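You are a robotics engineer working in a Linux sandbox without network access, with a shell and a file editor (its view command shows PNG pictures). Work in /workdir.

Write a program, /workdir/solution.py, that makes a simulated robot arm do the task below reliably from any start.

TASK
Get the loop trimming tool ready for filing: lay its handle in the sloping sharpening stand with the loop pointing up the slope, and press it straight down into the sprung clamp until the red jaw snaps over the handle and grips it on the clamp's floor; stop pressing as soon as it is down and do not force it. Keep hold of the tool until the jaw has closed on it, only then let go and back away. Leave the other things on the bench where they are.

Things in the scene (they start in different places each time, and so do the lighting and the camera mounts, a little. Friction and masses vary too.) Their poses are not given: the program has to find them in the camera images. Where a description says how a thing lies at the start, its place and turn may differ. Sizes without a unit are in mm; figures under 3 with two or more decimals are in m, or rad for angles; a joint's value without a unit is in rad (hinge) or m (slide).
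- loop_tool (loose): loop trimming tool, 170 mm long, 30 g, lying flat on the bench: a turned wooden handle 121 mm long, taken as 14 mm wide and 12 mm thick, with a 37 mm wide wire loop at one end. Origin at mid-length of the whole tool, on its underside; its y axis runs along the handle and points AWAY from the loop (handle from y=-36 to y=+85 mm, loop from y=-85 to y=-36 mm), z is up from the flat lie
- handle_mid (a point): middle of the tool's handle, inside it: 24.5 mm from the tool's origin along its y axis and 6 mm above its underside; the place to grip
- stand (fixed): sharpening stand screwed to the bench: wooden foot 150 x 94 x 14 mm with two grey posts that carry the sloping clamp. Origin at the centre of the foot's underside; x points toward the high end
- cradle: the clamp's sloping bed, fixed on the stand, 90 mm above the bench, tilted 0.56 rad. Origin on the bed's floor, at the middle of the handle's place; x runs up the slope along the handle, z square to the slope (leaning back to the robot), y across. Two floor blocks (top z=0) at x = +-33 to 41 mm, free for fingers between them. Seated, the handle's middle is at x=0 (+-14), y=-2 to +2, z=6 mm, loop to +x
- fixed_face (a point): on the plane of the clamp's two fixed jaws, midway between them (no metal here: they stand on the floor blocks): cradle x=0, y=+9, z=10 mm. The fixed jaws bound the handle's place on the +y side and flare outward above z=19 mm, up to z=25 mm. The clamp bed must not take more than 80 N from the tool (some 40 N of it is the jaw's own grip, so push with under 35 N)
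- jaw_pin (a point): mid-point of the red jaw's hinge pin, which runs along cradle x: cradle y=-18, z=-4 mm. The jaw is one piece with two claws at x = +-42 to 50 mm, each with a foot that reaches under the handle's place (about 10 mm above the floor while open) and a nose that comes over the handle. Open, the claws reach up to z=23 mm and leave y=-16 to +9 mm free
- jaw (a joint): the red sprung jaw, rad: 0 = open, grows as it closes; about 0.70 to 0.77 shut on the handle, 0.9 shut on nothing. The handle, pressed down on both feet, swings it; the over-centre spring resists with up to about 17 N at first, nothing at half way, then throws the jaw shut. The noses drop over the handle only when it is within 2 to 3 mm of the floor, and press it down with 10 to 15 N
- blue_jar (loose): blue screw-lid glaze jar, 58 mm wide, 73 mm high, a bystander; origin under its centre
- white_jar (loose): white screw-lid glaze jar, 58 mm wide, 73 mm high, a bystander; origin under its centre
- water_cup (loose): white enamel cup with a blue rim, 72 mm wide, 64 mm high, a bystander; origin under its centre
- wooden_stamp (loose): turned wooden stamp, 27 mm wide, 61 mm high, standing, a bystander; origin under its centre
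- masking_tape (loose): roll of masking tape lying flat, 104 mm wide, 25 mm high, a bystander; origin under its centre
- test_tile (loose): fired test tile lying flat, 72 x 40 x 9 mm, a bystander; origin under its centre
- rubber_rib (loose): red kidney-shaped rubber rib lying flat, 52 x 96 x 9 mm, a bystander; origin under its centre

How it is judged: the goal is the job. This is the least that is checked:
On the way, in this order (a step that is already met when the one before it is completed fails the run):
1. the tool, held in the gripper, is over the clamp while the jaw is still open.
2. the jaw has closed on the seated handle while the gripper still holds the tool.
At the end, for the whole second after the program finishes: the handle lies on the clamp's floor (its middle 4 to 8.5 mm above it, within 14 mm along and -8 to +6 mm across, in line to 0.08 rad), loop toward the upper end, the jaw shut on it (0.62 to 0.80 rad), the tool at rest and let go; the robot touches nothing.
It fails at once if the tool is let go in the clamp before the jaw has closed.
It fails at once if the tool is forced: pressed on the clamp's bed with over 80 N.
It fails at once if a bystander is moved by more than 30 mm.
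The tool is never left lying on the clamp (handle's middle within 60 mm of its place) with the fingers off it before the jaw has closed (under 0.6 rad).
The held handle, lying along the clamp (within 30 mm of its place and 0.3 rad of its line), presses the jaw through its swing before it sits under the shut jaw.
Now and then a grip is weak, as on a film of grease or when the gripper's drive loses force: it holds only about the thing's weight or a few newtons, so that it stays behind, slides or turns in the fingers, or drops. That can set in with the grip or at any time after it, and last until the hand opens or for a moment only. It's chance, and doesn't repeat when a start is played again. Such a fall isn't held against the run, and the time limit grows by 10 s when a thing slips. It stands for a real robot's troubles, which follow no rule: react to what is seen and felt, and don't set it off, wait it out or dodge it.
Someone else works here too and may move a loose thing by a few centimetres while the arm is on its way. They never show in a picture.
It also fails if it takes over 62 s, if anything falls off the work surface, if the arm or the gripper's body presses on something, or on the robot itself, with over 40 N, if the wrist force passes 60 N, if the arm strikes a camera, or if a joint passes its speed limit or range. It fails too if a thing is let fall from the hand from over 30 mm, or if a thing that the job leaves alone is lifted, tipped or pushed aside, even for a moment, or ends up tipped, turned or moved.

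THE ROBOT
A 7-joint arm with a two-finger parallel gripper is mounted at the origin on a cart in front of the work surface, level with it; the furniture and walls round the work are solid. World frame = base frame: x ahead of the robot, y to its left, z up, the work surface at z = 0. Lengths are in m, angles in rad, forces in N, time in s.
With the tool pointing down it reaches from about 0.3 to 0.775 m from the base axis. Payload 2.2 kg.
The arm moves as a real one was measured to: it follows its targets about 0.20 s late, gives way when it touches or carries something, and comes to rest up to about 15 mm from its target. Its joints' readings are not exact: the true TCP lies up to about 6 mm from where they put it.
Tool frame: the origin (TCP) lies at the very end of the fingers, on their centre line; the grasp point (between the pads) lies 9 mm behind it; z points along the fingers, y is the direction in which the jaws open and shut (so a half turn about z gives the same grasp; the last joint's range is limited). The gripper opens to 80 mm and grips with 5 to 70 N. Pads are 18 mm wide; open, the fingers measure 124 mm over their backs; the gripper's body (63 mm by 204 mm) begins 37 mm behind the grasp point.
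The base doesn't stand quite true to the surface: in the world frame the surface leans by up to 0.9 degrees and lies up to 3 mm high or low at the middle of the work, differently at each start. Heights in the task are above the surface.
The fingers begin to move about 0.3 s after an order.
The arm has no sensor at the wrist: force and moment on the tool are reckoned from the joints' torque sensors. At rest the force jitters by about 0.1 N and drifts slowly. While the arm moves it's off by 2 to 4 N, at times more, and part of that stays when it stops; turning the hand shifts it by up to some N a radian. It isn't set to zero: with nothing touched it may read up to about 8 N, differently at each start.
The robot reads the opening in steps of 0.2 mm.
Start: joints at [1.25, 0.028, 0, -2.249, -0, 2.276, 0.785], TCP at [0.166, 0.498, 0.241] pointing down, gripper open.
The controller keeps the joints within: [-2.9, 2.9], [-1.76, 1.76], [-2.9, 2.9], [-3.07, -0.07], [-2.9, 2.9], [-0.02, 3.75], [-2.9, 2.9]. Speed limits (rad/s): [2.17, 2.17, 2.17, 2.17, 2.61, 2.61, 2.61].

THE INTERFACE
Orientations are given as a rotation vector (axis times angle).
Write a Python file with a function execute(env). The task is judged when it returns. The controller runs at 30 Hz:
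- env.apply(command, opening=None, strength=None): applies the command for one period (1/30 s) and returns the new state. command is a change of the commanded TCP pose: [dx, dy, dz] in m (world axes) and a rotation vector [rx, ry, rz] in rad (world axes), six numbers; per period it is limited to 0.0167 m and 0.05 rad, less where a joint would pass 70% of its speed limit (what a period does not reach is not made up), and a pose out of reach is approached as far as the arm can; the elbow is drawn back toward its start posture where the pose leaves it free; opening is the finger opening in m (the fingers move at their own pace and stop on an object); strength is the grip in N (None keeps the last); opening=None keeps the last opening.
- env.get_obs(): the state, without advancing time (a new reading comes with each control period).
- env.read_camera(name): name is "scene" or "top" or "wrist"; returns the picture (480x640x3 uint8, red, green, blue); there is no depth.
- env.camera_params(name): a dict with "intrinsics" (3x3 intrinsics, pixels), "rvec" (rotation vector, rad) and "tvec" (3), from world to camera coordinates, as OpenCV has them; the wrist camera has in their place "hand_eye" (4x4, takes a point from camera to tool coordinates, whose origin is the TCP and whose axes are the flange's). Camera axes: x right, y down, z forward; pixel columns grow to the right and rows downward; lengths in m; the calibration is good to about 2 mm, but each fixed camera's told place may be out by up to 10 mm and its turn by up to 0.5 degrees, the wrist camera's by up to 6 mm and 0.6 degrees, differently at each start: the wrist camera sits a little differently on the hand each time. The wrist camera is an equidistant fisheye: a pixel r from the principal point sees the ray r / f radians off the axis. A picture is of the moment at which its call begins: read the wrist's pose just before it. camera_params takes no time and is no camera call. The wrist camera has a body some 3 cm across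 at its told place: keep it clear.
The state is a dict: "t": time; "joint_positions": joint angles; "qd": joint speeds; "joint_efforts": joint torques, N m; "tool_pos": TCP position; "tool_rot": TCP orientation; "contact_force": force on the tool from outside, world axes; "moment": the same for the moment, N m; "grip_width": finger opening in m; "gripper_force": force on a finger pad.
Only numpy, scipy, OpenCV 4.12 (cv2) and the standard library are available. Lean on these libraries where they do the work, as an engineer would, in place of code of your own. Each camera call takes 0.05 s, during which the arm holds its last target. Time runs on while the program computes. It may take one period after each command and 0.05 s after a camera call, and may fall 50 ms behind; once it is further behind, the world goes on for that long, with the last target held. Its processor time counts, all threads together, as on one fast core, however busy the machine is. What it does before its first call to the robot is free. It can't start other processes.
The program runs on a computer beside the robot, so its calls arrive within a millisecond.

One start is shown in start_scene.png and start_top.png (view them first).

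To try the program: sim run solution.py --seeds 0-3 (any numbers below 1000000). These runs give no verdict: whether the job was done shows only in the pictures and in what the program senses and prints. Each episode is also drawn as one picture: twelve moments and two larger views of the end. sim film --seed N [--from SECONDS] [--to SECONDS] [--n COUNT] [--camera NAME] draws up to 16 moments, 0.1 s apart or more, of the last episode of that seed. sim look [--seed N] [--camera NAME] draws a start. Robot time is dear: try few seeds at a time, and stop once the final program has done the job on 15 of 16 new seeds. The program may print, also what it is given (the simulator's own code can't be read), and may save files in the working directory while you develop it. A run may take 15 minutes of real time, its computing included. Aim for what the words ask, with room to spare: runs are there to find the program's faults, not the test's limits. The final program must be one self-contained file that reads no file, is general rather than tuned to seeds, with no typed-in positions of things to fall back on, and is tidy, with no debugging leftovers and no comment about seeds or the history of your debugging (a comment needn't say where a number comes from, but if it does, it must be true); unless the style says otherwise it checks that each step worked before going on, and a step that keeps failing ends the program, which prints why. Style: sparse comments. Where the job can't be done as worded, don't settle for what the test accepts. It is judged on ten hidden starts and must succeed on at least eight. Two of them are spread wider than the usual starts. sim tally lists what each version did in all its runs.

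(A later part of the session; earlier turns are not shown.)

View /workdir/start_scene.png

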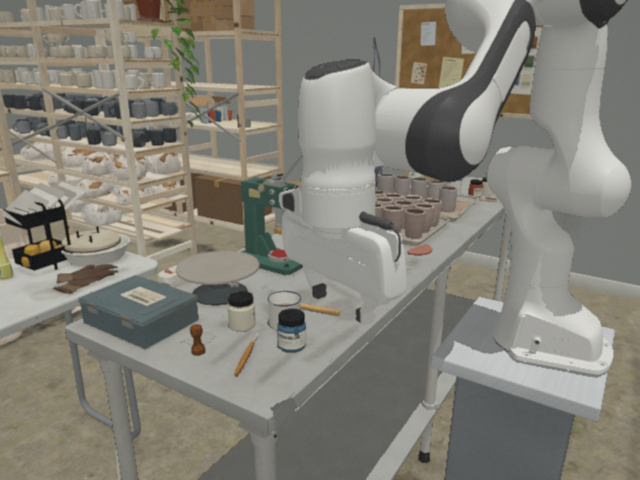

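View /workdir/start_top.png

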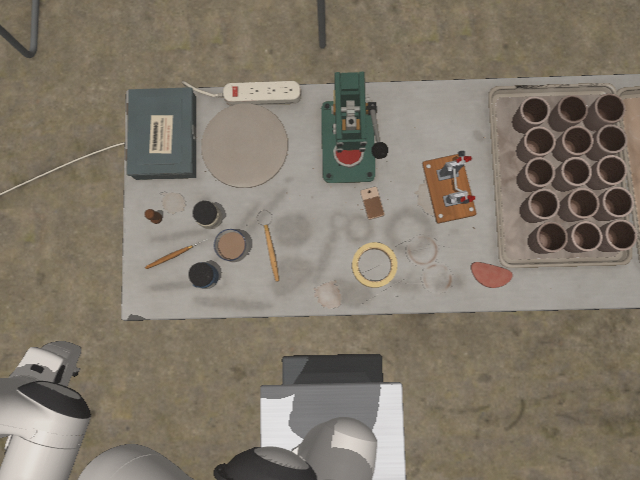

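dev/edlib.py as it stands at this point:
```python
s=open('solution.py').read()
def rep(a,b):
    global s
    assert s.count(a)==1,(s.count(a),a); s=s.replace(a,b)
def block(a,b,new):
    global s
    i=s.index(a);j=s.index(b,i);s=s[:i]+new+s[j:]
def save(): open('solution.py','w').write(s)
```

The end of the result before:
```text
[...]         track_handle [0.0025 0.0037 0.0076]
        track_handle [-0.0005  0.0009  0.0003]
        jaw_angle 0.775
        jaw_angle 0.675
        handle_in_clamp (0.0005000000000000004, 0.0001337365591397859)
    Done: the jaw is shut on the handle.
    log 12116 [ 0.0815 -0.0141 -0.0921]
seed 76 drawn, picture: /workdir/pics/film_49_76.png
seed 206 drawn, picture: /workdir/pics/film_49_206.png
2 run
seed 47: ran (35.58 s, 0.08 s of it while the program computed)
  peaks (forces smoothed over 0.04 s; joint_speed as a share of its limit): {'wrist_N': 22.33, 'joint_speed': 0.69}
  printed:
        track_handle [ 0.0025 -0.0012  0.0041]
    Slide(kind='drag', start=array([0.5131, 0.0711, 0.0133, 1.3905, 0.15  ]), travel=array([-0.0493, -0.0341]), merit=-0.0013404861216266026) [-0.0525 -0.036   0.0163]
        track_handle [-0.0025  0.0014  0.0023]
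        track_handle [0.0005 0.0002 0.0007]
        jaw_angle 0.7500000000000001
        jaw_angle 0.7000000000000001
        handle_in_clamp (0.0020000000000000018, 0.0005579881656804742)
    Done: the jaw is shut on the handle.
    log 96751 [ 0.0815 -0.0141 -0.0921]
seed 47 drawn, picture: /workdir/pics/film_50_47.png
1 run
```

```bash
cd /workdir && awk 'length>118{print FILENAME": "FNR" "length}' solution.py; sed -i 's/SWEEP_OPEN/SLIDE_OPEN/g' solution.py; grep -n -i "sweep" solution.py; sed -n '/^class Grasp/,/^# ---.* arm/p' solution.py; sed -n '/    def slide(self/,/    def grip/p' solution.py; md5sum solution.py; sim run solution.py --seeds 300-303
```

View /workdir/pics/film_49_206.png

```text
class Grasp(NamedTuple):
    """Shift along the handle, lean of the hand, and skew (the closing fingers turn the tool)."""
    shift: float
    lean: float
    skew: float

    @property
    def opening(self):
        return OPEN + 0.02 * abs(self.skew)

    def pose(self, tool, z):
        return np.r_[tool[:2] + self.shift * heading(tool[2]), z, hand_yaw(tool, tool[2] + self.skew), self.lean]


GRASPS = [Grasp(shift, lean, side * skew) for lean in (0, 0.1) for skew in np.linspace(0, 0.75, 6)
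          for shift in (0, -0.008, 0.008) for side in ((1, -1) if skew else (1,))]


def plan_grasp(tool, obstacles, camera_place):
    """The plainest grasp that has room to spare, or else the roomiest: (clearance, grasp)."""
    best = -1.0, None
    for grasp in GRASPS:
        if best[0] > (1 if grasp.lean else 2) * CLEARANCE:
            break
        pose = grasp.pose(tool, 0.0)
        turn = wrap(pose[3] - tool[2])
        clearance = obstacles.clearance(transform(hand_frame(pose), hand_points(grasp.opening, camera_place)))
        if abs(turn) > 0.01 and clearance > best[0]:
            outline = TOOL_OUTLINE - (grasp.shift, 0, 0)
            turned = [transform(flat_frame((*pose[:2], tool[2] + part * turn)), outline) for part in (0.5, 1)]
            clearance = min(clearance, obstacles.clearance(np.vstack(turned), under_wheel=True) - 0.002)
        if abs(turn) < 0.8 and clearance > best[0] + 0.001:
            best = clearance, grasp
    return best


class Slide(NamedTuple):
    """A way to slide the tool over the bench: "pull" it by one end, "push" its side or "drag" its top."""
    kind: str
    start: np.ndarray
    travel: np.ndarray
    merit: float

    @property
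    def opening(self):
        return OPEN if self.kind == "pull" else SLIDE_OPEN


def slide_options(tool, bearing, distance):
    """The ways to move the tool by a distance, at a bearing from its own line."""
    def option(kind, along, across, z, turn, lean, free_run, merit):
        xy = transform(flat_frame(tool), (along, across, 0))[:2]
        yaw = hand_yaw(xy, tool[2] + turn)
        if abs(wrap(yaw - tool[2] - turn)) < 1e-6:
            yield Slide(kind, np.r_[xy, z + PAD_HALF_WIDTH * abs(np.sin(lean)), yaw, lean],
                        (distance + free_run) * heading(tool[2] + bearing),
                        merit - 0.005 * abs(lean) - 0.001 * abs(yaw - 0.8))

    for end, lean in product((-1, 1), (0, 0.2, 0.4)):
        yield from option("pull", 0.045 * end, 0, 0, 0, -end * lean, 0, 0.022 - 0.002 * end)
    for side, facing, lean, shift in product((1, -1), (1, -1), (0.15, 0.4, 0.6), (0, -0.015, -0.03, -0.045)):
        turn = -facing * side * np.pi / 2
        if np.isclose(bearing, side * np.pi / 2):
            for gap, free_run in ((0.025, 0.009), (0.02, 0.004)):
                yield from option("push", shift, -side * gap, 0.003, turn, facing * lean, free_run, 0.2 * shift + gap)
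        if side * np.sin(bearing) > -0.01:
            yield from option("drag", shift, -side * 0.007, 2 * HANDLE_Z, turn, facing * lean, 0.005, 0.2 * shift)


def plan_slide(tool, obstacles, camera_place):
    """The best way to bring the tool to where it can be gripped: (clearance, slide)."""
    hands = {opening: hand_points(opening, camera_place) for opening in (OPEN, SLIDE_OPEN)}
    best, best_merit = (-1.0, None), -np.inf
    for bearing, distance in product(np.pi / 4 * np.arange(-3, 5), (0.03, 0.055, 0.08, 0.11)):
        travel = np.r_[distance * heading(tool[2] + bearing), 0]
        path = np.linspace(0, 1, 6)[:, None, None] * travel
        outlines = transform(flat_frame(tool), TOOL_OUTLINE) + path
        gaps = [obstacles.clearance(outline, under_wheel=True) for outline in outlines]
        if (tool + travel)[0] < NEAREST_REACH - 0.01 or min(gaps[2:]) < min(0.012, max(gaps[0], 0.006)):
            continue
        room = plan_grasp(tool + travel, obstacles, camera_place)[0]
        if room < CLEARANCE:
            continue
        for slide in slide_options(tool, bearing, distance):
            merit = slide.merit + min(room, 2 * CLEARANCE) - 0.2 * abs(distance - 0.055)
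            if merit + 0.12 > best_merit:
                points = transform(hand_frame(slide.start), hands[slide.opening])
                clearance = obstacles.clearance(np.vstack([*(points + path), points + (0, 0, 0.03)]))
                merit += np.interp(clearance / CLEARANCE, (0, 1, 1.5), (0, 0.1, 0.12))
                if clearance > LEAST_CLEARANCE and merit > best_merit:
                    best, best_merit = (clearance, slide), merit
    return best


# ---------------------------------------------------------------- arm
    def slide(self, slide):
        """Move the tool over the bench, away from the tall things beside it."""
        arm, start = self.arm, slide.start
        arm.opening = slide.opening

        def above(z, lean):
            return np.r_[start[:2], self.bench_z + z, start[3], lean * start[4]]

        arm.move(above(0.12, 0.2), above(0.08, 0.5))
        arm.settle(0.003, 0.8)
        arm.move(above(start[2] + 0.024, 1), speed=0.07, slack=0)
        arm.settle(0.002, 0.5)
        offset = track_handle(self.look_at_bench(), self.tool)
        if offset is None or abs(offset[0]) > 0.01 or abs(offset[1]) > 0.007:
            return
        arm.touch_down()
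        arm.pose[2] += {"pull": 0.002, "push": 0.004, "drag": -0.001}[slide.kind]
        if slide.kind == "pull":
            arm.opening, arm.strength = 0.0, GRIP
            arm.wait_for_fingers()
        arm.move(arm.pose + np.r_[slide.travel, 0, 0, 0], speed=0.08, slack=0.002)
        arm.opening = slide.opening
        arm.wait_for_fingers()
        self.tool = self.tool + np.r_[slide.travel, 0]
        back = -0.004 * slide.travel / np.linalg.norm(slide.travel)
        arm.move(arm.pose + np.r_[back, 0.03, 0, 0], speed=0.1)

    def approach(self):
        """Bring the open fingers just above the handle, making room first if need be."""
        arm = self.arm
        for _ in range(5):
            self.obstacles = self.map_obstacles()
            situation = self.tool, self.obstacles, self.camera_place
            clearance, grasp = plan_grasp(*situation)
            slide_clearance, slide = plan_slide(*situation) if clearance < CLEARANCE else (-1.0, None)
            if slide_clearance > clearance:
                self.slide(slide)
            elif clearance < LEAST_CLEARANCE:
                raise Failure("there is no room to reach the tool without touching something else")
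            else:
                arm.opening = grasp.opening
                hover = grasp.pose(self.tool, self.bench_z + HOVER_Z)
                if arm.pose[2] > 0.1:
                    arm.move(grasp.pose(self.tool, 0.11), hover)
                else:
                    arm.move(np.r_[arm.pose[:2], hover[2], arm.pose[3:]], hover, speed=0.06, slack=0.002)
                arm.settle(0.004, 0.5)
                if self.confirm_tool(0.007):
                    arm.move(grasp.pose(self.tool, self.bench_z + 0.026), speed=0.06, slack=0)
                    arm.settle(0.002, 0.5)
                    if self.confirm_tool(0.005):
                        return
            self.find_again()
        raise Failure("the tool could not be approached")

    def find_again(self):
        self.tool = self.look_for_tool(self.tool)
        if self.tool is None:
            self.cross_bench(self.home[:2], self.home[2], 0.6, 0)
            self.arm.hold(0.2)
            self.locate_tool()

    def grip(self):
f2f659fe1ede41d7ce3e8906ee410340  solution.py
seed 300: ran (25.19 s, 0.11 s of it while the program computed)
  peaks (forces smoothed over 0.04 s; joint_speed as a share of its limit): {'wrist_N': 24.49, 'joint_speed': 0.68}; upsets: ['loop_tool was moved 15 mm at 2.0 s']
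  printed:
    Done: the jaw is shut on the handle.
seed 301: ran (56.53 s, 0.83 s of it while the program computed)
  peaks (forces smoothed over 0.04 s; joint_speed as a share of its limit): {'wrist_N': 20.27, 'joint_speed': 0.7}; upsets: ['loop_tool was moved 23 mm at 2.1 s']
  printed:
    Done: the jaw is shut on the handle.
seed 302: ran (24.75 s, 0.1 s of it while the program computed)
  peaks (forces smoothed over 0.04 s; joint_speed as a share of its limit): {'wrist_N': 26.07, 'joint_speed': 0.68}; upsets: ['loop_tool was moved 35 mm at 1.8 s']
  printed:
    Done: the jaw is shut on the handle.
seed 303: ran (24.89 s, 0.11 s of it while the program computed)
  peaks (forces smoothed over 0.04 s; joint_speed as a share of its limit): {'wrist_N': 17.88, 'joint_speed': 0.69}
  printed:
    Done: the jaw is shut on the handle.
seed 300 drawn, picture: /workdir/pics/film_54_300.png
seed 301 drawn, picture: /workdir/pics/film_54_301.png
seed 302 drawn, picture: /workdir/pics/film_54_302.png
seed 303 drawn, picture: /workdir/pics/film_54_303.png
4 run
```

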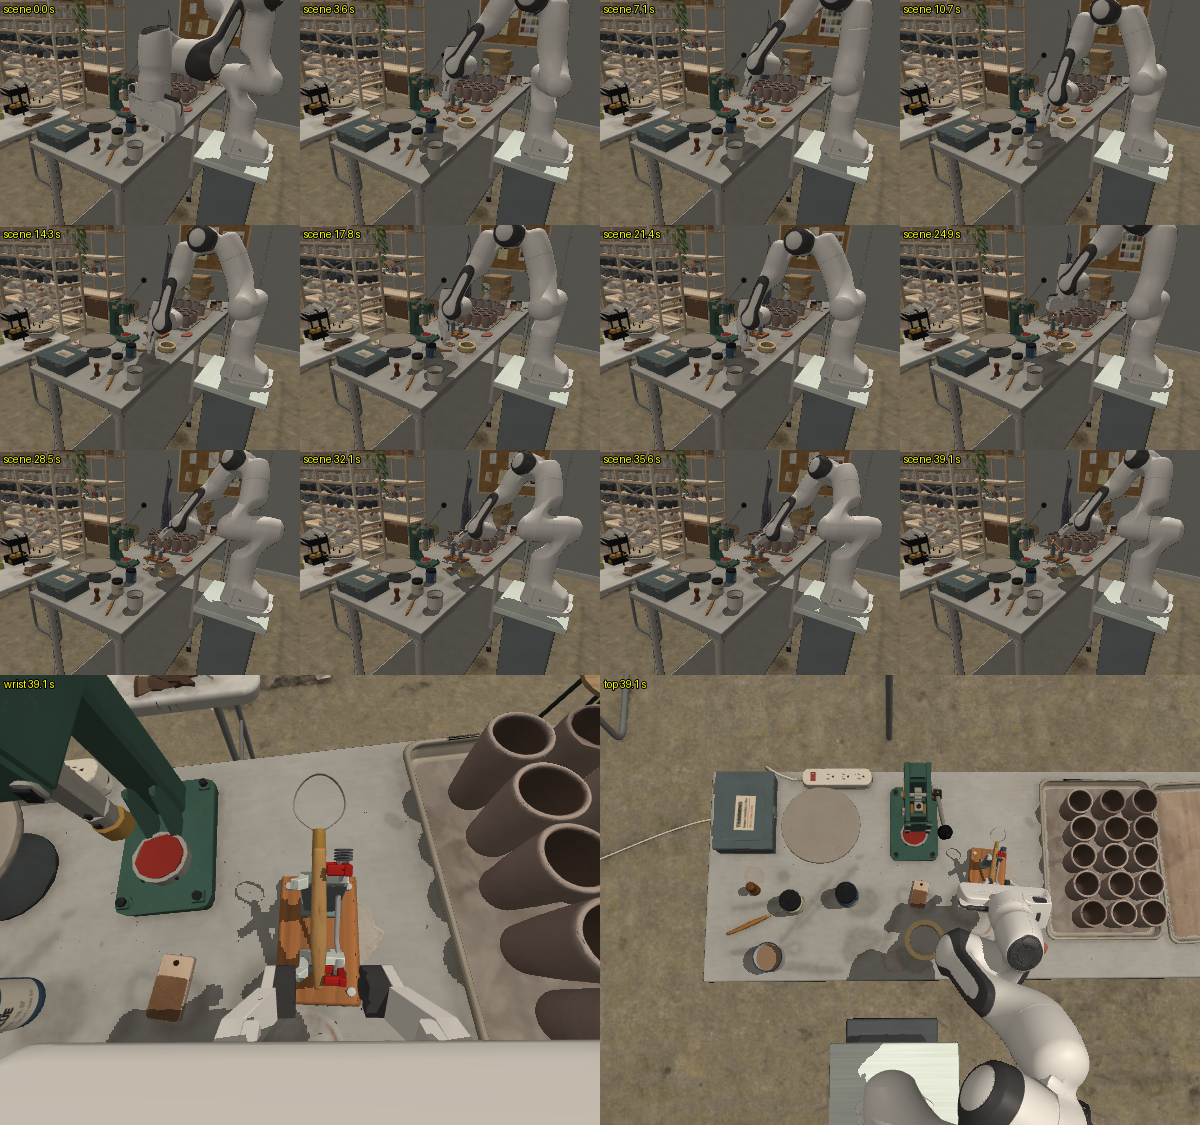

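View /workdir/pics/film_54_301.png

```bash
cd /workdir && cat solution.py dev/wrap.py > dev/run.py; cat >> dev/run.py <<'E'
for _m in('slide','find_again','grip','measure_clamp','locate_tool'):
    def _w(f,n):
        def g(s,*a):
            r=f(s,*a);print('%.1f'%s.arm.obs['t'],n,'done',s.tool,s.bench_z);return r
        return g
    setattr(Job,_m,_w(getattr(Job,_m),_m))
E
sim run dev/run.py --seeds 301 | cut -c1-220
```

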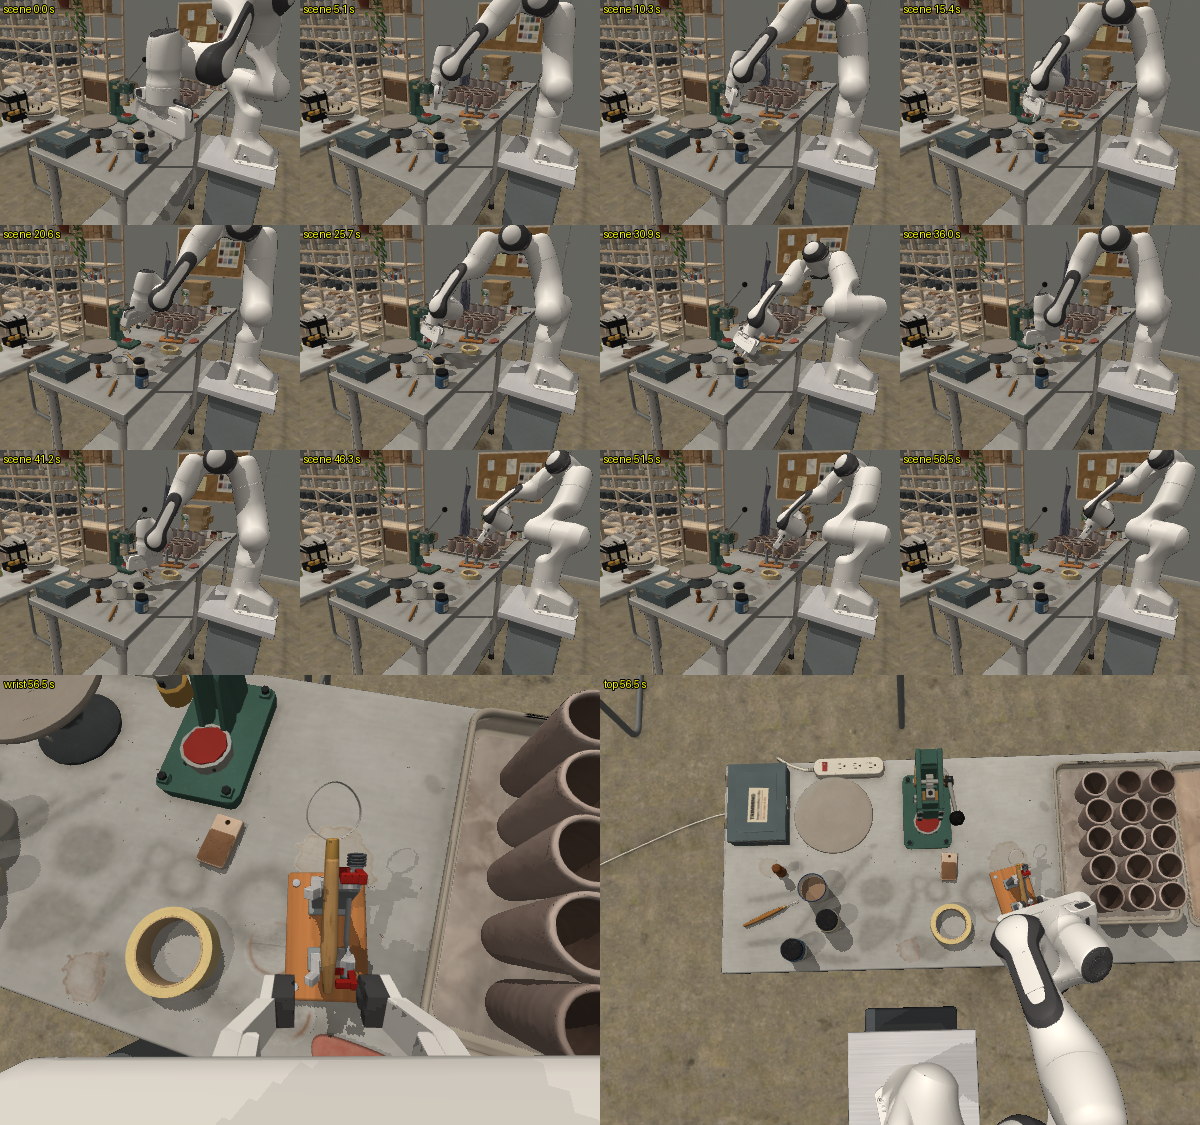

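```text
seed 301: ran (56.51 s, 0.84 s of it while the program computed)
  peaks (forces smoothed over 0.04 s; joint_speed as a share of its limit): {'wrist_N': 20.21, 'joint_speed': 0.7}; upsets: ['loop_tool was moved 23 mm at 2.1 s']
  printed:
    3.0 locate_tool done [ 0.5351  0.1111 -0.491 ] -0.0002404448718074354
        plan_slide (0.010787599720060825, Slide(kind='drag', start=array([0.5384, 0.1173, 0.0169, 1.0798, 0.6   ]), travel=array([-0.0574, -0.0174]), merit=-0.0032798346232877197))
        track_handle [-0.0185 -0.0081 -0.0158]
    8.5 slide done [ 0.5351  0.1111 -0.491 ] -0.0002404448718074354
    12.2 find_again done [ 0.5359  0.1087 -0.4885] -0.0024423734680281877
        plan_slide (0.015181399881839752, Slide(kind='drag', start=array([0.5391, 0.1149, 0.0169, 1.0823, 0.6   ]), travel=array([-0.0282, -0.053 ]), merit=-0.0032823189898952784))
        track_handle [-0.0215 -0.0065 -0.0255]
    17.9 slide done [ 0.5359  0.1087 -0.4885] -0.0024423734680281877
    21.7 find_again done [ 0.5357  0.1088 -0.4882] -0.0017798340850892595
        plan_slide (0.009993799962103367, Slide(kind='push', start=array([0.5451, 0.1264, 0.0079, 1.0826, 0.6   ]), travel=array([-0.0277, -0.0521]), merit=0.016717376767606727))
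        track_handle [-0.0055 -0.0062 -0.034 ]
    31.0 slide done [ 0.508   0.0567 -0.4882] -0.0017798340850892595
    34.5 find_again done [ 0.5064  0.0622 -0.4946] -0.002014387856523896
        track_handle [-0.0005 -0.0036 -0.002 ]
        track_handle [-0.0005 -0.0004  0.0022]
    39.3 grip done [ 0.5031  0.0593 -0.4966] -0.0010585726970463536
    45.5 measure_clamp done [ 0.5031  0.0593 -0.4966] -0.0010585726970463536
        jaw_angle 0.775
        jaw_angle 0.675
        handle_in_clamp (0.0, 0.00027428180574555494)
    Done: the jaw is shut on the handle.
    log 81383 [ 0.0815 -0.0141 -0.0921]
seed 301 drawn, picture: /workdir/pics/film_55_301.png
1 run
```

```bash
cd /workdir && cat > dev/ed19.py <<'E'
from edlib import *
block('        arm, start = self.arm, slide.start\n','        arm.touch_down()\n        arm.pose[2] += {','''        arm, start = self.arm, slide.start.copy()
        arm.opening = slide.opening

        def above(z, lean):
            return np.r_[start[:2], self.bench_z + z, start[3], lean * start[4]]

        def aim(tolerance):
            offset = track_handle(self.look_at_bench(), self.tool)
            if offset is None or abs(offset[1]) > tolerance or (slide.kind == "pull" and abs(offset[0]) > 0.01):
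                return False
            aside = offset[1] * heading(self.tool[2] + np.pi / 2)
            start[:2] += aside
            self.tool = self.tool + np.r_[aside, 0]
            return True

        arm.move(above(0.12, 0.2), above(0.08, 0.5))
        arm.settle(0.003, 0.8)
        if not aim(0.011):
            return
        arm.move(above(start[2] + 0.024, 1), speed=0.07, slack=0)
        arm.settle(0.002, 0.5)
        if not aim(0.007):
            return
        arm.pose[:2] = start[:2]
''')
save()
E
PYTHONPATH=dev python3 dev/ed19.py; sed -n '/^for _m/,$p' dev/run.py > dev/tr.py; cat solution.py dev/wrap.py dev/tr.py > dev/run.py; sim run dev/run.py --seeds 301,62,41 | cut -c1-220; python3 dev/fk.py | grep 81383
```

```text
seed 301: ran (37.88 s, 0.33 s of it while the program computed)
  peaks (forces smoothed over 0.04 s; joint_speed as a share of its limit): {'wrist_N': 20.06, 'joint_speed': 0.7}; upsets: ['loop_tool was moved 23 mm at 2.1 s']
  printed:
    3.0 locate_tool done [ 0.5347  0.1109 -0.4904] -0.00024147679890964305
        plan_slide (0.009993799962103367, Slide(kind='drag', start=array([0.538 , 0.1171, 0.0169, 1.0804, 0.6   ]), travel=array([-0.0574, -0.0174]), merit=-0.0032803978209383893))
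        track_handle [ 0.0045 -0.0064 -0.0085]
        track_handle [-0.0245 -0.0016 -0.0107]
    11.8 slide done [ 0.4736  0.0865 -0.4904] -0.00024147679890964305
    15.3 find_again done [ 0.4869  0.1039 -1.0028] -0.00045815286369465657
        track_handle [ 0.0015 -0.0038  0.0088]
        track_handle [-0.0005 -0.0005 -0.0024]
    20.4 grip done [ 0.485  0.102 -0.994] -0.000785519799059449
    26.9 measure_clamp done [ 0.485  0.102 -0.994] -0.000785519799059449
        jaw_angle 0.775
        jaw_angle 0.675
        handle_in_clamp (0.0, 0.00025067385444744024)
    Done: the jaw is shut on the handle.
    log 81383 [ 0.0815 -0.0141 -0.0921]
seed 62: ran (24.79 s, 0.11 s of it while the program computed)
  peaks (forces smoothed over 0.04 s; joint_speed as a share of its limit): {'wrist_N': 20.49, 'joint_speed': 0.7}; upsets: ['loop_tool was moved 25 mm at 1.6 s']
  printed:
    2.4 locate_tool done [0.4776 0.1285 0.4905] 0.00363679815946197
        track_handle [-0.0015  0.0016  0.0031]
        track_handle [-0.0005  0.001  -0.0014]
    7.7 grip done [0.4796 0.1284 0.7936] 0.002253063979758123
    14.2 measure_clamp done [0.4796 0.1284 0.7936] 0.002253063979758123
        jaw_angle 0.7500000000000001
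        jaw_angle 0.65
        handle_in_clamp (0.0015000000000000013, -0.0015396825396825388)
    Done: the jaw is shut on the handle.
    log 18935 [ 0.0815 -0.0141 -0.0921]
seed 41: ran (38.11 s, 0.46 s of it while the program computed)
  peaks (forces smoothed over 0.04 s; joint_speed as a share of its limit): {'wrist_N': 19.37, 'joint_speed': 0.69}; upsets: ['loop_tool was moved 15 mm at 1.3 s']
  printed:
    2.3 locate_tool done [0.5062 0.1622 0.4928] 0.0034580934219499205
        plan_slide (0.015593800693750381, Slide(kind='push', start=array([0.4547, 0.1629, 0.0064, 2.0636, 0.4   ]), travel=array([ 0.0303, -0.0564]), merit=0.012736358132376939))
        track_handle [ 0.0025 -0.0004 -0.0064]
        track_handle [-0.0615 -0.0002 -0.0471]
    11.6 slide done [0.5368 0.1053 0.4928] 0.0034580934219499205
    14.4 find_again done [0.534 0.105 0.458] 0.0040080169621890165
        track_handle [0.0015 0.0037 0.0006]
        track_handle [-0.0005  0.0007  0.0029]
    19.9 grip done [0.5339 0.1077 1.0587] 0.003499888710318127
    27.2 measure_clamp done [0.5339 0.1077 1.0587] 0.003499888710318127
        jaw_angle 0.8
        jaw_angle 0.65
        handle_in_clamp (0.0, -0.00026788124156545116)
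    Done: the jaw is shut on the handle.
    log 45862 [ 0.0815 -0.0141 -0.0921]
seed 41 drawn, picture: /workdir/pics/film_58_41.png
seed 62 drawn, picture: /workdir/pics/film_58_62.png
seed 301 drawn, picture: /workdir/pics/film_58_301.png
3 run
d/r81383.pkl ball [ 0.07 23.22] q4min -2.74 q6max 3.31 [1.97 0.83 1.3  2.74 0.88 3.31 2.2 ]
```

```bash
cd /workdir && md5sum solution.py && sim run solution.py --seeds 400-403 | grep -v drawn && sim run solution.py --seeds 404-407 | grep -v drawn
```

```text
89331d472c35d146114cdc3a352b3590  solution.py
seed 400: ran (23.95 s, 0.1 s of it while the program computed)
  peaks (forces smoothed over 0.04 s; joint_speed as a share of its limit): {'wrist_N': 25.41, 'joint_speed': 0.7}
  printed:
    Done: the jaw is shut on the handle.
seed 401: ran (24.62 s, 0.1 s of it while the program computed)
  peaks (forces smoothed over 0.04 s; joint_speed as a share of its limit): {'wrist_N': 18.81, 'joint_speed': 0.69}; upsets: ['loop_tool was moved 19 mm at 2.3 s']
  printed:
    Done: the jaw is shut on the handle.
seed 402: ran (24.65 s, 0.1 s of it while the program computed)
  peaks (forces smoothed over 0.04 s; joint_speed as a share of its limit): {'wrist_N': 20.88, 'joint_speed': 0.7}; upsets: ['loop_tool was moved 20 mm at 1.7 s']
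  printed:
    Done: the jaw is shut on the handle.
seed 403: ran (23.44 s, 0.09 s of it while the program computed)
  peaks (forces smoothed over 0.04 s; joint_speed as a share of its limit): {'wrist_N': 23.13, 'joint_speed': 0.67}; upsets: ['loop_tool was moved 28 mm at 1.9 s']
  printed:
    Done: the jaw is shut on the handle.
4 run
seed 404: ran (25.45 s, 0.1 s of it while the program computed)
  peaks (forces smoothed over 0.04 s; joint_speed as a share of its limit): {'wrist_N': 20.56, 'joint_speed': 0.7}; upsets: ['loop_tool was moved 27 mm at 2.2 s']
  printed:
    Done: the jaw is shut on the handle.
seed 405: ran (38.98 s, 0.1 s of it while the program computed)
  peaks (forces smoothed over 0.04 s; joint_speed as a share of its limit): {'wrist_N': 19.45, 'joint_speed': 0.69}
  printed:
    At 11.3 s the grip has gone weak.
    Done: the jaw is shut on the handle.
seed 406: ran (24.8 s, 0.12 s of it while the program computed)
  peaks (forces smoothed over 0.04 s; joint_speed as a share of its limit): {'wrist_N': 19.24, 'joint_speed': 0.68}
  printed:
    Done: the jaw is shut on the handle.
seed 407: ran (24.82 s, 0.11 s of it while the program computed)
  peaks (forces smoothed over 0.04 s; joint_speed as a share of its limit): {'wrist_N': 20.46, 'joint_speed': 0.69}
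  printed:
    Done: the jaw is shut on the handle.
4 run
```

```bash
cd /workdir && sim run solution.py --seeds 408-411 | grep -v drawn && sim run solution.py --seeds 412-415 | grep -v drawn
```

```text
seed 408: stopped at 62.00 s: out of time (62.0 s, 0.11 s of it while the program computed)
  peaks (forces smoothed over 0.04 s; joint_speed as a share of its limit): {'wrist_N': 32.79, 'joint_speed': 0.7}; upsets: ['loop_tool was moved 26 mm at 1.5 s']
  printed:
    At 22.1 s the jaw did not close.
    At 31.6 s the jaw did not close.
    At 42.4 s the jaw did not close.
    At 52.1 s the jaw did not close.
seed 409: ran (25.85 s, 0.1 s of it while the program computed)
  peaks (forces smoothed over 0.04 s; joint_speed as a share of its limit): {'wrist_N': 23.01, 'joint_speed': 0.68}
  printed:
    Done: the jaw is shut on the handle.
seed 410: ran (24.92 s, 0.1 s of it while the program computed)
  peaks (forces smoothed over 0.04 s; joint_speed as a share of its limit): {'wrist_N': 19.57, 'joint_speed': 0.7}
  printed:
    Done: the jaw is shut on the handle.
seed 411: ran (24.02 s, 0.1 s of it while the program computed)
  peaks (forces smoothed over 0.04 s; joint_speed as a share of its limit): {'wrist_N': 21.05, 'joint_speed': 0.7}; upsets: ['loop_tool was moved 29 mm at 2.4 s']
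  printed:
    Done: the jaw is shut on the handle.
4 run
seed 412: stopped at 62.00 s: out of time (62.0 s, 0.1 s of it while the program computed)
  peaks (forces smoothed over 0.04 s; joint_speed as a share of its limit): {'wrist_N': 32.98, 'joint_speed': 0.69}
  printed:
    At 22.1 s the jaw did not close.
    At 31.5 s the jaw did not close.
    At 41.3 s the jaw did not close.
    At 51.0 s the jaw did not close.
    At 60.7 s the jaw did not close.
seed 413: ran (43.66 s, 0.26 s of it while the program computed)
  peaks (forces smoothed over 0.04 s; joint_speed as a share of its limit): {'wrist_N': 19.43, 'joint_speed': 0.69}; upsets: ['loop_tool was moved 29 mm at 1.9 s']
  printed:
    At 21.4 s the grip has gone weak.
    Done: the jaw is shut on the handle.
seed 414: ran (26.12 s, 0.07 s of it while the program computed)
  peaks (forces smoothed over 0.04 s; joint_speed as a share of its limit): {'wrist_N': 20.68, 'joint_speed': 0.7}
  printed:
    Done: the jaw is shut on the handle.
seed 415: ran (24.89 s, 0.07 s of it while the program computed)
  peaks (forces smoothed over 0.04 s; joint_speed as a share of its limit): {'wrist_N': 22.83, 'joint_speed': 0.69}
  printed:
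    Done: the jaw is shut on the handle.
4 run
```

```bash
cd /workdir && cat > dev/pl.py <<'E'
_pr=Job.press
def _p(s):
    n=len(s.env.log);print('held',s.held,'stand',s.cradle[:3,3],Rotation.from_matrix(s.cradle[:3,:3]).as_euler('ZYX'),s.arm.obs['joint_positions'])
    T=[];st=s.arm.step
    def step(*a,**k): st(*a,**k);T.append((s.arm.obs,s.arm.sent_position.copy()))
    s.arm.step=step
    try:_pr(s)
    except Retry as e: raise Failure(str(e))
    finally:
        s.arm.step=st;C=np.linalg.inv(s.cradle);f0=np.median([o['contact_force'] for o,_ in T[8:20]],0);m0=np.median([o['moment'] for o,_ in T[8:20]],0)
        for o,p in T[30::5]:
            r=Rotation.from_matrix(C[:3,:3]@Rotation.from_rotvec(o['tool_rot']).as_matrix()@np.diag([1,-1,-1])).as_rotvec()
            print('%.1f'%o['t'],(transform(C,o['tool_pos'])*1e3).round(1),(transform(C,p)*1e3).round(0),(C[:3,:3]@(o['contact_force']-f0)).round(1),(C[:3,:3]@(o['moment']-m0)).round(2),(r*1e3).round(0))
Job.press=_p
E
cat solution.py dev/wrap.py dev/pl.py > dev/run.py; sim run dev/run.py --seeds 408,412 | cut -c1-200
```

```text
seed 408: ran (23.48 s, 0.08 s of it while the program computed)
  peaks (forces smoothed over 0.04 s; joint_speed as a share of its limit): {'wrist_N': 32.52, 'joint_speed': 0.7}; upsets: ['loop_tool was moved 26 mm at 1.5 s']
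  printed:
        track_handle [-0.0025 -0.0046  0.0054]
        track_handle [-0.0005 -0.0002  0.0045]
    held [ 0.0757 -0.0003  0.0128  0.0101] stand [ 0.489  -0.2806  0.0914] [-0.2126 -0.5812 -0.0138] [-1.2691  0.3875  0.6198 -2.5671 -0.2343  3.4067  0.5035]
        jaw_angle -0.024999999999999994
    18.1 [-2.9 -0.3 28.5] [ -7. -30.  21.] [-1.3  0.9  0.3] [ 0.05  0.1  -0.06] [9. 2. 2.]
    18.3 [-3.4 -0.5 25.1] [ -7. -30.  18.] [-1.3  0.8  0.9] [ 0.05  0.13 -0.05] [12.  1. -1.]
    18.4 [-3.4 -0.4 21.7] [ -7. -30.  15.] [-1.1  0.4  0.1] [ 0.01  0.08 -0.02] [14.  1. -3.]
    18.6 [-3.3 -0.1 18.3] [ -7. -30.  11.] [-1.6  0.  -0.1] [ 0.    0.1  -0.01] [15. -0. -3.]
    18.8 [-3.1  0.1 15. ] [ -7. -30.   8.] [-1.7 -0.4 -1. ] [-0.03  0.05  0.01] [16. -1. -3.]
    18.9 [-3.1  0.2 11.7] [ -7. -30.   5.] [-2.  -0.7 -0.1] [-0.05  0.11  0.04] [16. -1. -2.]
    19.1 [-3.   0.2  9.7] [ -7. -31.   1.] [-2.6  0.   6.6] [ 0.11  0.53 -0.  ] [15. -2.  0.]
    19.3 [-3.   0.4  9.2] [ -7. -31.  -2.] [-2.1  0.8 10.3] [ 0.26  0.65 -0.01] [13. -3.  4.]
    19.4 [-3.   0.6  8.9] [ -7. -31.  -5.] [-2.6  0.9 14.6] [ 0.38  0.82 -0.02] [11. -4.  6.]
    19.6 [-3.1  0.5  8.8] [ -8. -32.  -7.] [-2.3  1.5 17.1] [ 0.49  0.85 -0.05] [10. -4.  7.]
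    19.8 [-3.1  0.6  8.7] [ -8. -32.  -9.] [-2.6  1.8 18. ] [ 0.54  0.91 -0.01] [10. -4.  6.]
    19.9 [-3.   0.5  8.7] [ -8. -33. -10.] [-2.8  2.  17.8] [0.59 0.96 0.02] [10. -4.  4.]
    20.1 [-3.   0.5  8.7] [ -8. -33. -12.] [-3.   2.6 17.4] [0.64 1.   0.05] [10. -4.  3.]
    20.3 [-3.   0.6  8.7] [ -8. -34. -14.] [-3.4  2.7 18.4] [0.71 1.04 0.07] [10. -4.  3.]
    20.4 [-3.   0.5  8.6] [ -8. -34. -16.] [-3.6  3.3 20.2] [0.8  1.11 0.07] [10. -4.  2.]
    20.6 [-3.   0.5  8.6] [ -8. -35. -17.] [-3.7  3.4 21.7] [0.87 1.18 0.09] [10. -4.  2.]
    20.8 [-3.   0.5  8.5] [ -8. -35. -19.] [-3.9  4.  23.3] [0.95 1.22 0.1 ] [10. -4.  2.]
    20.9 [-3.1  0.5  8.4] [ -8. -35. -20.] [-4.  5. 25.] [1.19 1.17 0.1 ] [10. -3.  2.]
    21.1 [-3.1  0.4  8.3] [ -8. -36. -21.] [-4.   5.2 26.7] [1.28 1.2  0.1 ] [10. -2.  1.]
    21.3 [-3.1  0.5  8.2] [ -9. -36. -22.] [-3.9  5.7 28.4] [1.34 1.25 0.06] [11. -1.  1.]
    21.4 [-3.1  0.4  8.1] [ -9. -37. -23.] [-4.4  5.2 29.8] [1.32 1.34 0.14] [11. -0.  1.]
    21.6 [-3.1  0.5  8. ] [ -9. -37. -24.] [-4.7  5.5 30.3] [1.38 1.34 0.12] [11.  1.  1.]
    21.8 [-3.1  0.5  7.9] [ -9. -37.  -1.] [-5.1  5.5 31.5] [1.39 1.41 0.12] [11.  1.  1.]
    21.9 [-2.5 -0.7 10.4] [ -9. -37.  11.] [-1.  -0.6  0.5] [-0.    0.07  0.09] [23.  5. -8.]
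    22.1 [-3.3 -8.9 13.5] [ -9. -37.  11.] [-1.2 -1.4  0.8] [-0.13  0.11  0.05] [ 26.   6. -22.]
    Stopped: the jaw did not close.
    log 69365 [ 0.0815 -0.0141 -0.0921]
seed 412: ran (29.57 s, 0.09 s of it while the program computed)
  peaks (forces smoothed over 0.04 s; joint_speed as a share of its limit): {'wrist_N': 13.14, 'joint_speed': 0.69}
  printed:
        track_handle [-0.0005 -0.0047 -0.0019]
        track_handle [-0.0005 -0.      0.001 ]
    At 8.9 s the grip has gone weak.
        track_handle [ 0.0025  0.0024 -0.0045]
        track_handle [-0.0005 -0.0003  0.0014]
    held [0.071  0.0004 0.0125 0.01  ] stand [ 0.5322 -0.2776  0.0908] [-0.2027 -0.5766 -0.0137] [-1.0949  0.429   0.5326 -2.4427 -0.1567  3.3476  0.493 ]
        jaw_angle 0.07500000000000001
    26.5 [ 1.7  0.4 29.9] [  9. -39.  17.] [-0.4 -0.7  1.7] [-0.38 -0.04 -0.11] [10.  3.  1.]
    26.7 [ 1.3  0.3 26.4] [  9. -39.  14.] [-0.9 -1.   1.1] [-0.29  0.07 -0.2 ] [12.  2. -3.]
    26.8 [ 1.3  0.2 23. ] [  9. -39.  11.] [-1.8 -0.3  0.8] [-0.13  0.24 -0.33] [14.  1. -5.]
    27.0 [ 1.4  0.4 19.6] [  9. -39.   7.] [-1.6  0.2 -0.1] [ 0.08  0.25 -0.25] [15.  0. -5.]
    27.2 [ 1.6  0.6 16.3] [  9. -39.   4.] [-2.2  0.2  0. ] [ 0.04  0.31 -0.35] [15. -0. -5.]
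    27.3 [ 1.7  0.7 13. ] [  9. -39.   1.] [-0.6  0.1  0.2] [-0.03  0.11 -0.13] [15. -0. -4.]
    27.5 [1.7 0.8 9.8] [  9. -40.  -3.] [-0.5  0.   1.4] [ 0.07  0.1  -0.14] [15. -0. -3.]
    27.7 [2.1 1.1 7.6] [  9. -40.  -6.] [-0.8  0.3  2. ] [ 0.06  0.13 -0.18] [14. -2. -1.]
    27.8 [2.4 1.1 5.6] [  8. -40.  -4.] [-2.2  1.5  8.8] [ 0.31  0.45 -0.18] [13. -3.  0.]
    28.0 [2.7 1.1 5.8] [  8. -40.   5.] [-1.1  1.6  4.6] [ 0.39  0.28 -0.18] [12. -4.  1.]
    28.2 [3.  1.1 5.9] [  8. -40.   5.] [-0.4  0.7  3.3] [ 0.15  0.13 -0.15] [12. -4.  1.]
    Stopped: the handle slides in the fingers.
    log 58278 [ 0.0815 -0.0141 -0.0921]
seed 408 drawn, picture: /workdir/pics/film_76_408.png
seed 412 drawn, picture: /workdir/pics/film_76_412.png
2 run
```

```bash
cd /workdir && sim film --seed 408 --from 18.4 --to 21.7 --n 4 --camera wrist; python3 - <<'E'
import pickle,cv2,numpy as np
o=[]
for n in('69365','58278','81383','18935'):
    S=pickle.load(open(f'/workdir/d/r{n}.pkl','rb'))['shots'];k=-1 if n in('69365','58278') else -2
    o.append(np.vstack([cv2.resize(S[j][2][170:390,270:440],None,fx=2.4,fy=2.4,interpolation=cv2.INTER_CUBIC) for j in(k-1,k)]))
cv2.imwrite('/workdir/m.png',np.hstack(o)[...,::-1])
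E
```

View /workdir/m.png

```text
picture: /workdir/pics/part_8_408.png
```

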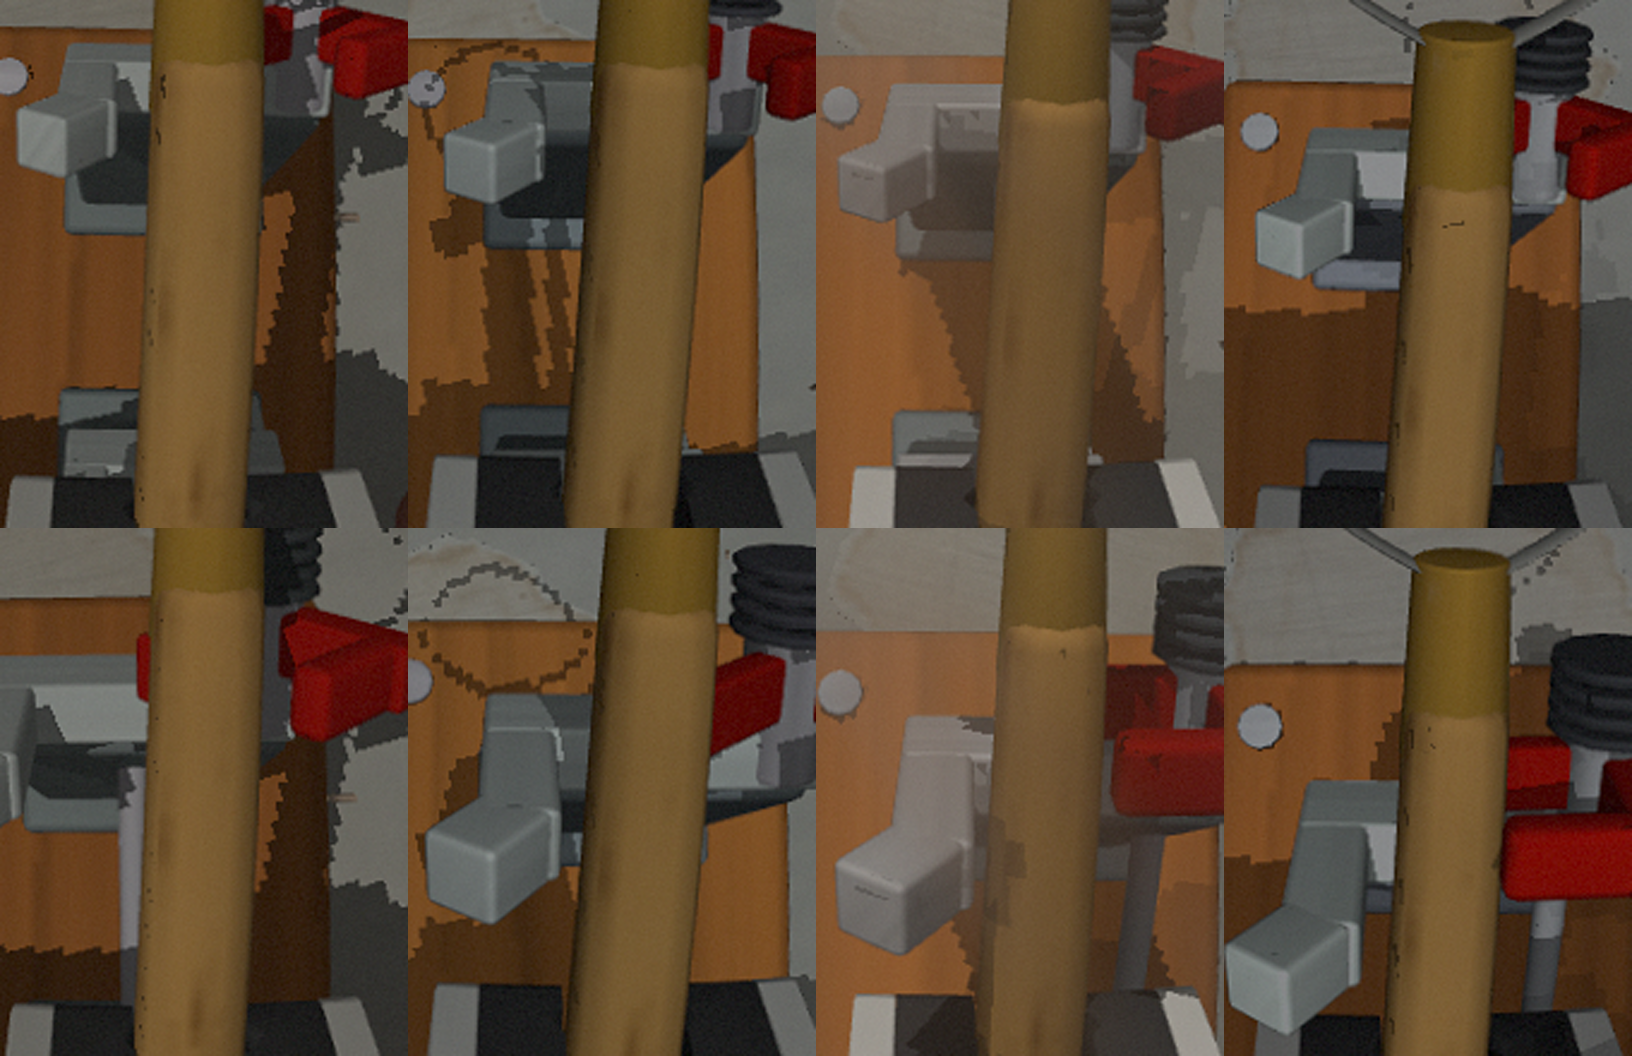

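View /workdir/pics/part_8_408.png

```bash
cd /workdir && cat > dev/t9.py <<'E'
import pickle,glob,os,numpy as np
from scipy.spatial.transform import Rotation as R
np.set_printoptions(precision=1,suppress=True,linewidth=200)
for f in sorted(glob.glob('d/r*.pkl'),key=os.path.getmtime):
    L=pickle.load(open(f,'rb'))['log'];F=np.array([l['contact_force'] for l in L]);P=np.array([l['tool_pos'] for l in L]);W=np.array([l['grip_width'] for l in L])
    Rm=R.from_rotvec([l['tool_rot'] for l in L]);e=Rm.as_euler('ZYX');ok=np.where((W<.016)&(e[:,1]<-.5)&(P[:,2]<.125)&(P[:,1]<-.1))[0]
    if len(ok)<30:continue
    i1=ok[-1];i0=ok[np.r_[0,np.where(np.diff(ok)>1)[0]+1][-1]]
    C=R.from_euler('ZYX',[e[i0,0],-.56,0]).as_matrix();f_=(F[i0:i1]-np.median(F[i0-10:i0+5],0))@C;p=(P[i0:i1]-P[i0])@C*1e3
    if f_[:,2].max()<6:continue
    c=np.argmax(f_[:,2]>5);k=f_[:,2].argmax();M=np.array([l['moment'] for l in L]);m=(M[i0:i1]-np.median(M[i0-10:i0+5],0))@C
    print(f,'peakF',f_[k],'M*10',m[k]*10,'move',p[k]-p[c],'t',(k-c)/30//.1/10,'final',p[-20]-p[c],'q5 %.1f q6 %.1f'%tuple(L[i0]['joint_positions'][4:6]))
E
python3 dev/t9.py
```

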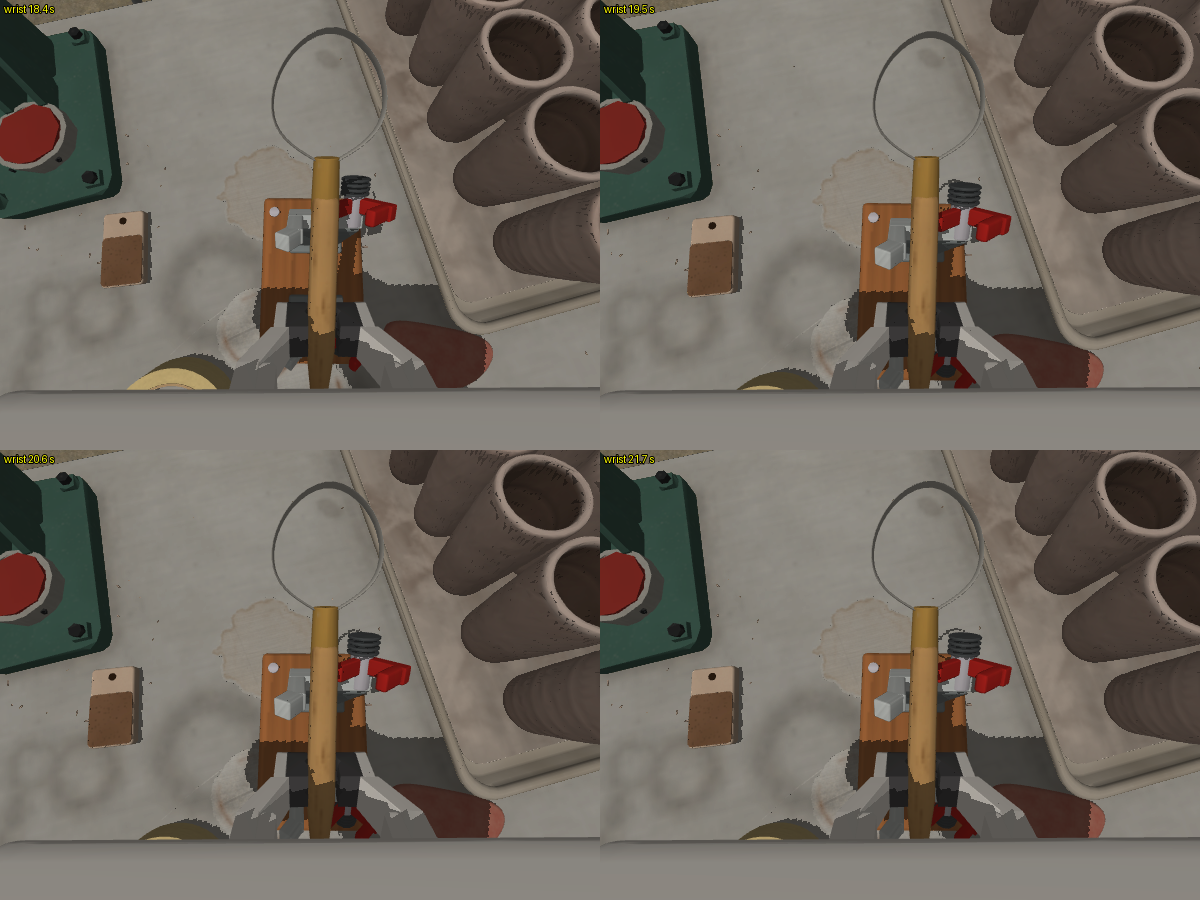

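```text
d/r86308.pkl peakF [-11.4  12.3  50. ] M*10 [27.2 24.9 -0.5] move [  1.5   2.3 -11.3] t 2.9 final [  1.7   2.2 -11.1] q5 -0.3 q6 3.1
d/r23872.pkl peakF [-3.8  8.2 39.4] M*10 [22.1  9.6 -1.3] move [  1.6   4.1 -11.4] t 1.2 final [  1.7   2.4 -11.1] q5 1.4 q6 3.0
d/r88294.pkl peakF [-4.5  3.8 24. ] M*10 [12.2 11.9 -1. ] move [  1.2   1.4 -11.9] t 1.6 final [  1.3   0.4 -11.6] q5 1.3 q6 2.9
d/r2341.pkl peakF [-3.6 12.9 53.9] M*10 [26.8 12.9 -1.1] move [  0.9   2.2 -10.9] t 0.9 final [  1.    2.  -10.6] q5 0.4 q6 3.3
d/r84231.pkl peakF [ 0.4  4.7 22.3] M*10 [10.5 -1.8  4.2] move [  0.4   2.2 -11.5] t 2.0 final [  0.2   1.9 -11.1] q5 1.5 q6 2.7
d/r39004.pkl peakF [-0.4  2.7 20.5] M*10 [ 9.1 -0.6  0.1] move [ 0.1 -2.7 -1.3] t 0.7 final [  0.3   2.2 -10.3] q5 0.2 q6 3.2
d/r52054.pkl peakF [ 4.4 13.1 54.2] M*10 [ 26.  -23.2   5.1] move [  0.3   2.6 -11. ] t 1.9 final [  0.2   1.7 -10.8] q5 1.3 q6 2.7
d/r74742.pkl peakF [-2.   6.7 26.7] M*10 [13.2 -1.3  1.4] move [  1.3   4.7 -11.1] t 1.6 final [  1.3   4.4 -10.7] q5 0.3 q6 3.6
d/r32670.pkl peakF [-2.1 19.7 68.1] M*10 [47.2  3.6 -1.8] move [  0.    2.9 -11.3] t 1.9 final [  0.1   2.7 -10.8] q5 1.2 q6 2.8
d/r96461.pkl peakF [-2.3  3.  30.2] M*10 [10.8  4.1 -1.2] move [  0.1   0.8 -10.9] t 1.6 final [  0.1   0.6 -10.6] q5 0.5 q6 3.4
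d/r10056.pkl peakF [-6.9  6.1 20.3] M*10 [10.8  6.  -4.7] move [  0.4   2.2 -11.1] t 1.7 final [  0.6   0.7 -10.8] q5 1.4 q6 3.0
d/r51180.pkl peakF [-5.7  5.8 42.4] M*10 [ 11.7 -10.8   3.4] move [ -1.1   1.7 -11.2] t 1.6 final [ -0.7   1.5 -10.7] q5 0.0 q6 3.6
d/r88824.pkl peakF [-8.5  7.3 45.7] M*10 [15.7 -7.1  3.2] move [ -0.4   1.3 -11.1] t 1.8 final [ -0.    0.6 -10.5] q5 0.1 q6 3.6
d/r33121.pkl peakF [-1.1  6.7 25.2] M*10 [12.8  3.   0.4] move [ -0.8   1.3 -10.8] t 1.2 final [ -0.8   1.3 -10.5] q5 0.4 q6 3.3
d/r56135.pkl peakF [ 1.4  8.8 44.5] M*10 [21.1  0.8 -1.6] move [ -1.2   0.6 -10.8] t 1.3 final [ -1.2   0.5 -10.5] q5 0.4 q6 3.3
d/r5985.pkl peakF [-1.7  5.9 21.3] M*10 [9.4 4.1 1. ] move [ 0.2 -2.4 -0.3] t 0.3 final [ -0.1   2.  -10.2] q5 -0.4 q6 3.3
d/r66816.pkl peakF [-8.8 10.7 71.2] M*10 [24.4 22.7  1. ] move [  0.2   1.4 -11. ] t 2.1 final [  0.4   1.1 -10.2] q5 -0.0 q6 3.2
d/r56303.pkl peakF [-3.3  0.2 22.5] M*10 [-1.9 11.6  2.5] move [  1.2   0.9 -11.4] t 1.8 final [  1.6   0.1 -11.2] q5 -0.1 q6 3.3
d/r31394.pkl peakF [ 1.6  4.9 29. ] M*10 [15.7 14.2  8.8] move [ -0.    1.8 -11. ] t 1.9 final [  0.3   1.6 -10.5] q5 -0.1 q6 3.2
d/r50523.pkl peakF [-2.2  5.8 33.5] M*10 [15.1  8.5  0.7] move [  0.2   0.7 -10.9] t 1.8 final [  0.3   0.7 -10.3] q5 -0.0 q6 3.2
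d/r12116.pkl peakF [-0.7  3.  18.4] M*10 [ 4.8  4.7 -0.2] move [ 0.5 -3.5 -0.5] t 0.7 final [  0.2   2.2 -10.4] q5 -0.0 q6 3.1
d/r36698.pkl peakF [-5.1  5.4 25.5] M*10 [10.7  2.4  4.6] move [  1.8   1.4 -11.1] t 1.8 final [  2.    1.2 -10.6] q5 -0.2 q6 3.4
d/r96751.pkl peakF [-6.   2.7 51.8] M*10 [ 2.5 14.6  2.2] move [  1.    1.3 -11. ] t 1.7 final [  1.3   1.3 -10.7] q5 -0.1 q6 3.4
d/r18935.pkl peakF [-3.8  4.6 37.6] M*10 [11.2  6.1  1.3] move [ -0.2   1.  -10.8] t 1.9 final [ -0.1   0.4 -10.1] q5 -0.3 q6 3.4
d/r81383.pkl peakF [-1.2  1.1 19.3] M*10 [ 4.9  3.7 -0.9] move [ 0.2 -3.3 -0.7] t 1.0 final [  0.1   2.2 -10.4] q5 0.0 q6 3.0
d/r45862.pkl peakF [-1.5  8.6 38.2] M*10 [19.8  2.   1.6] move [  0.3   2.9 -11. ] t 1.4 final [  0.5   2.6 -10.5] q5 0.0 q6 3.1
d/r69365.pkl peakF [-5.7  5.5 30.3] M*10 [13.6 13.3  0.9] move [-0.   0.3 -1.9] t 2.6 final [-0.   0.2 -1.8] q5 -0.3 q6 3.4
d/r58278.pkl peakF [-1.6  1.1  8.8] M*10 [ 3.1  3.6 -2. ] move [ 0.1 -0.  -0.1] t 0.0 final [-0.4 -0.1  3.1] q5 -0.2 q6 3.3
```

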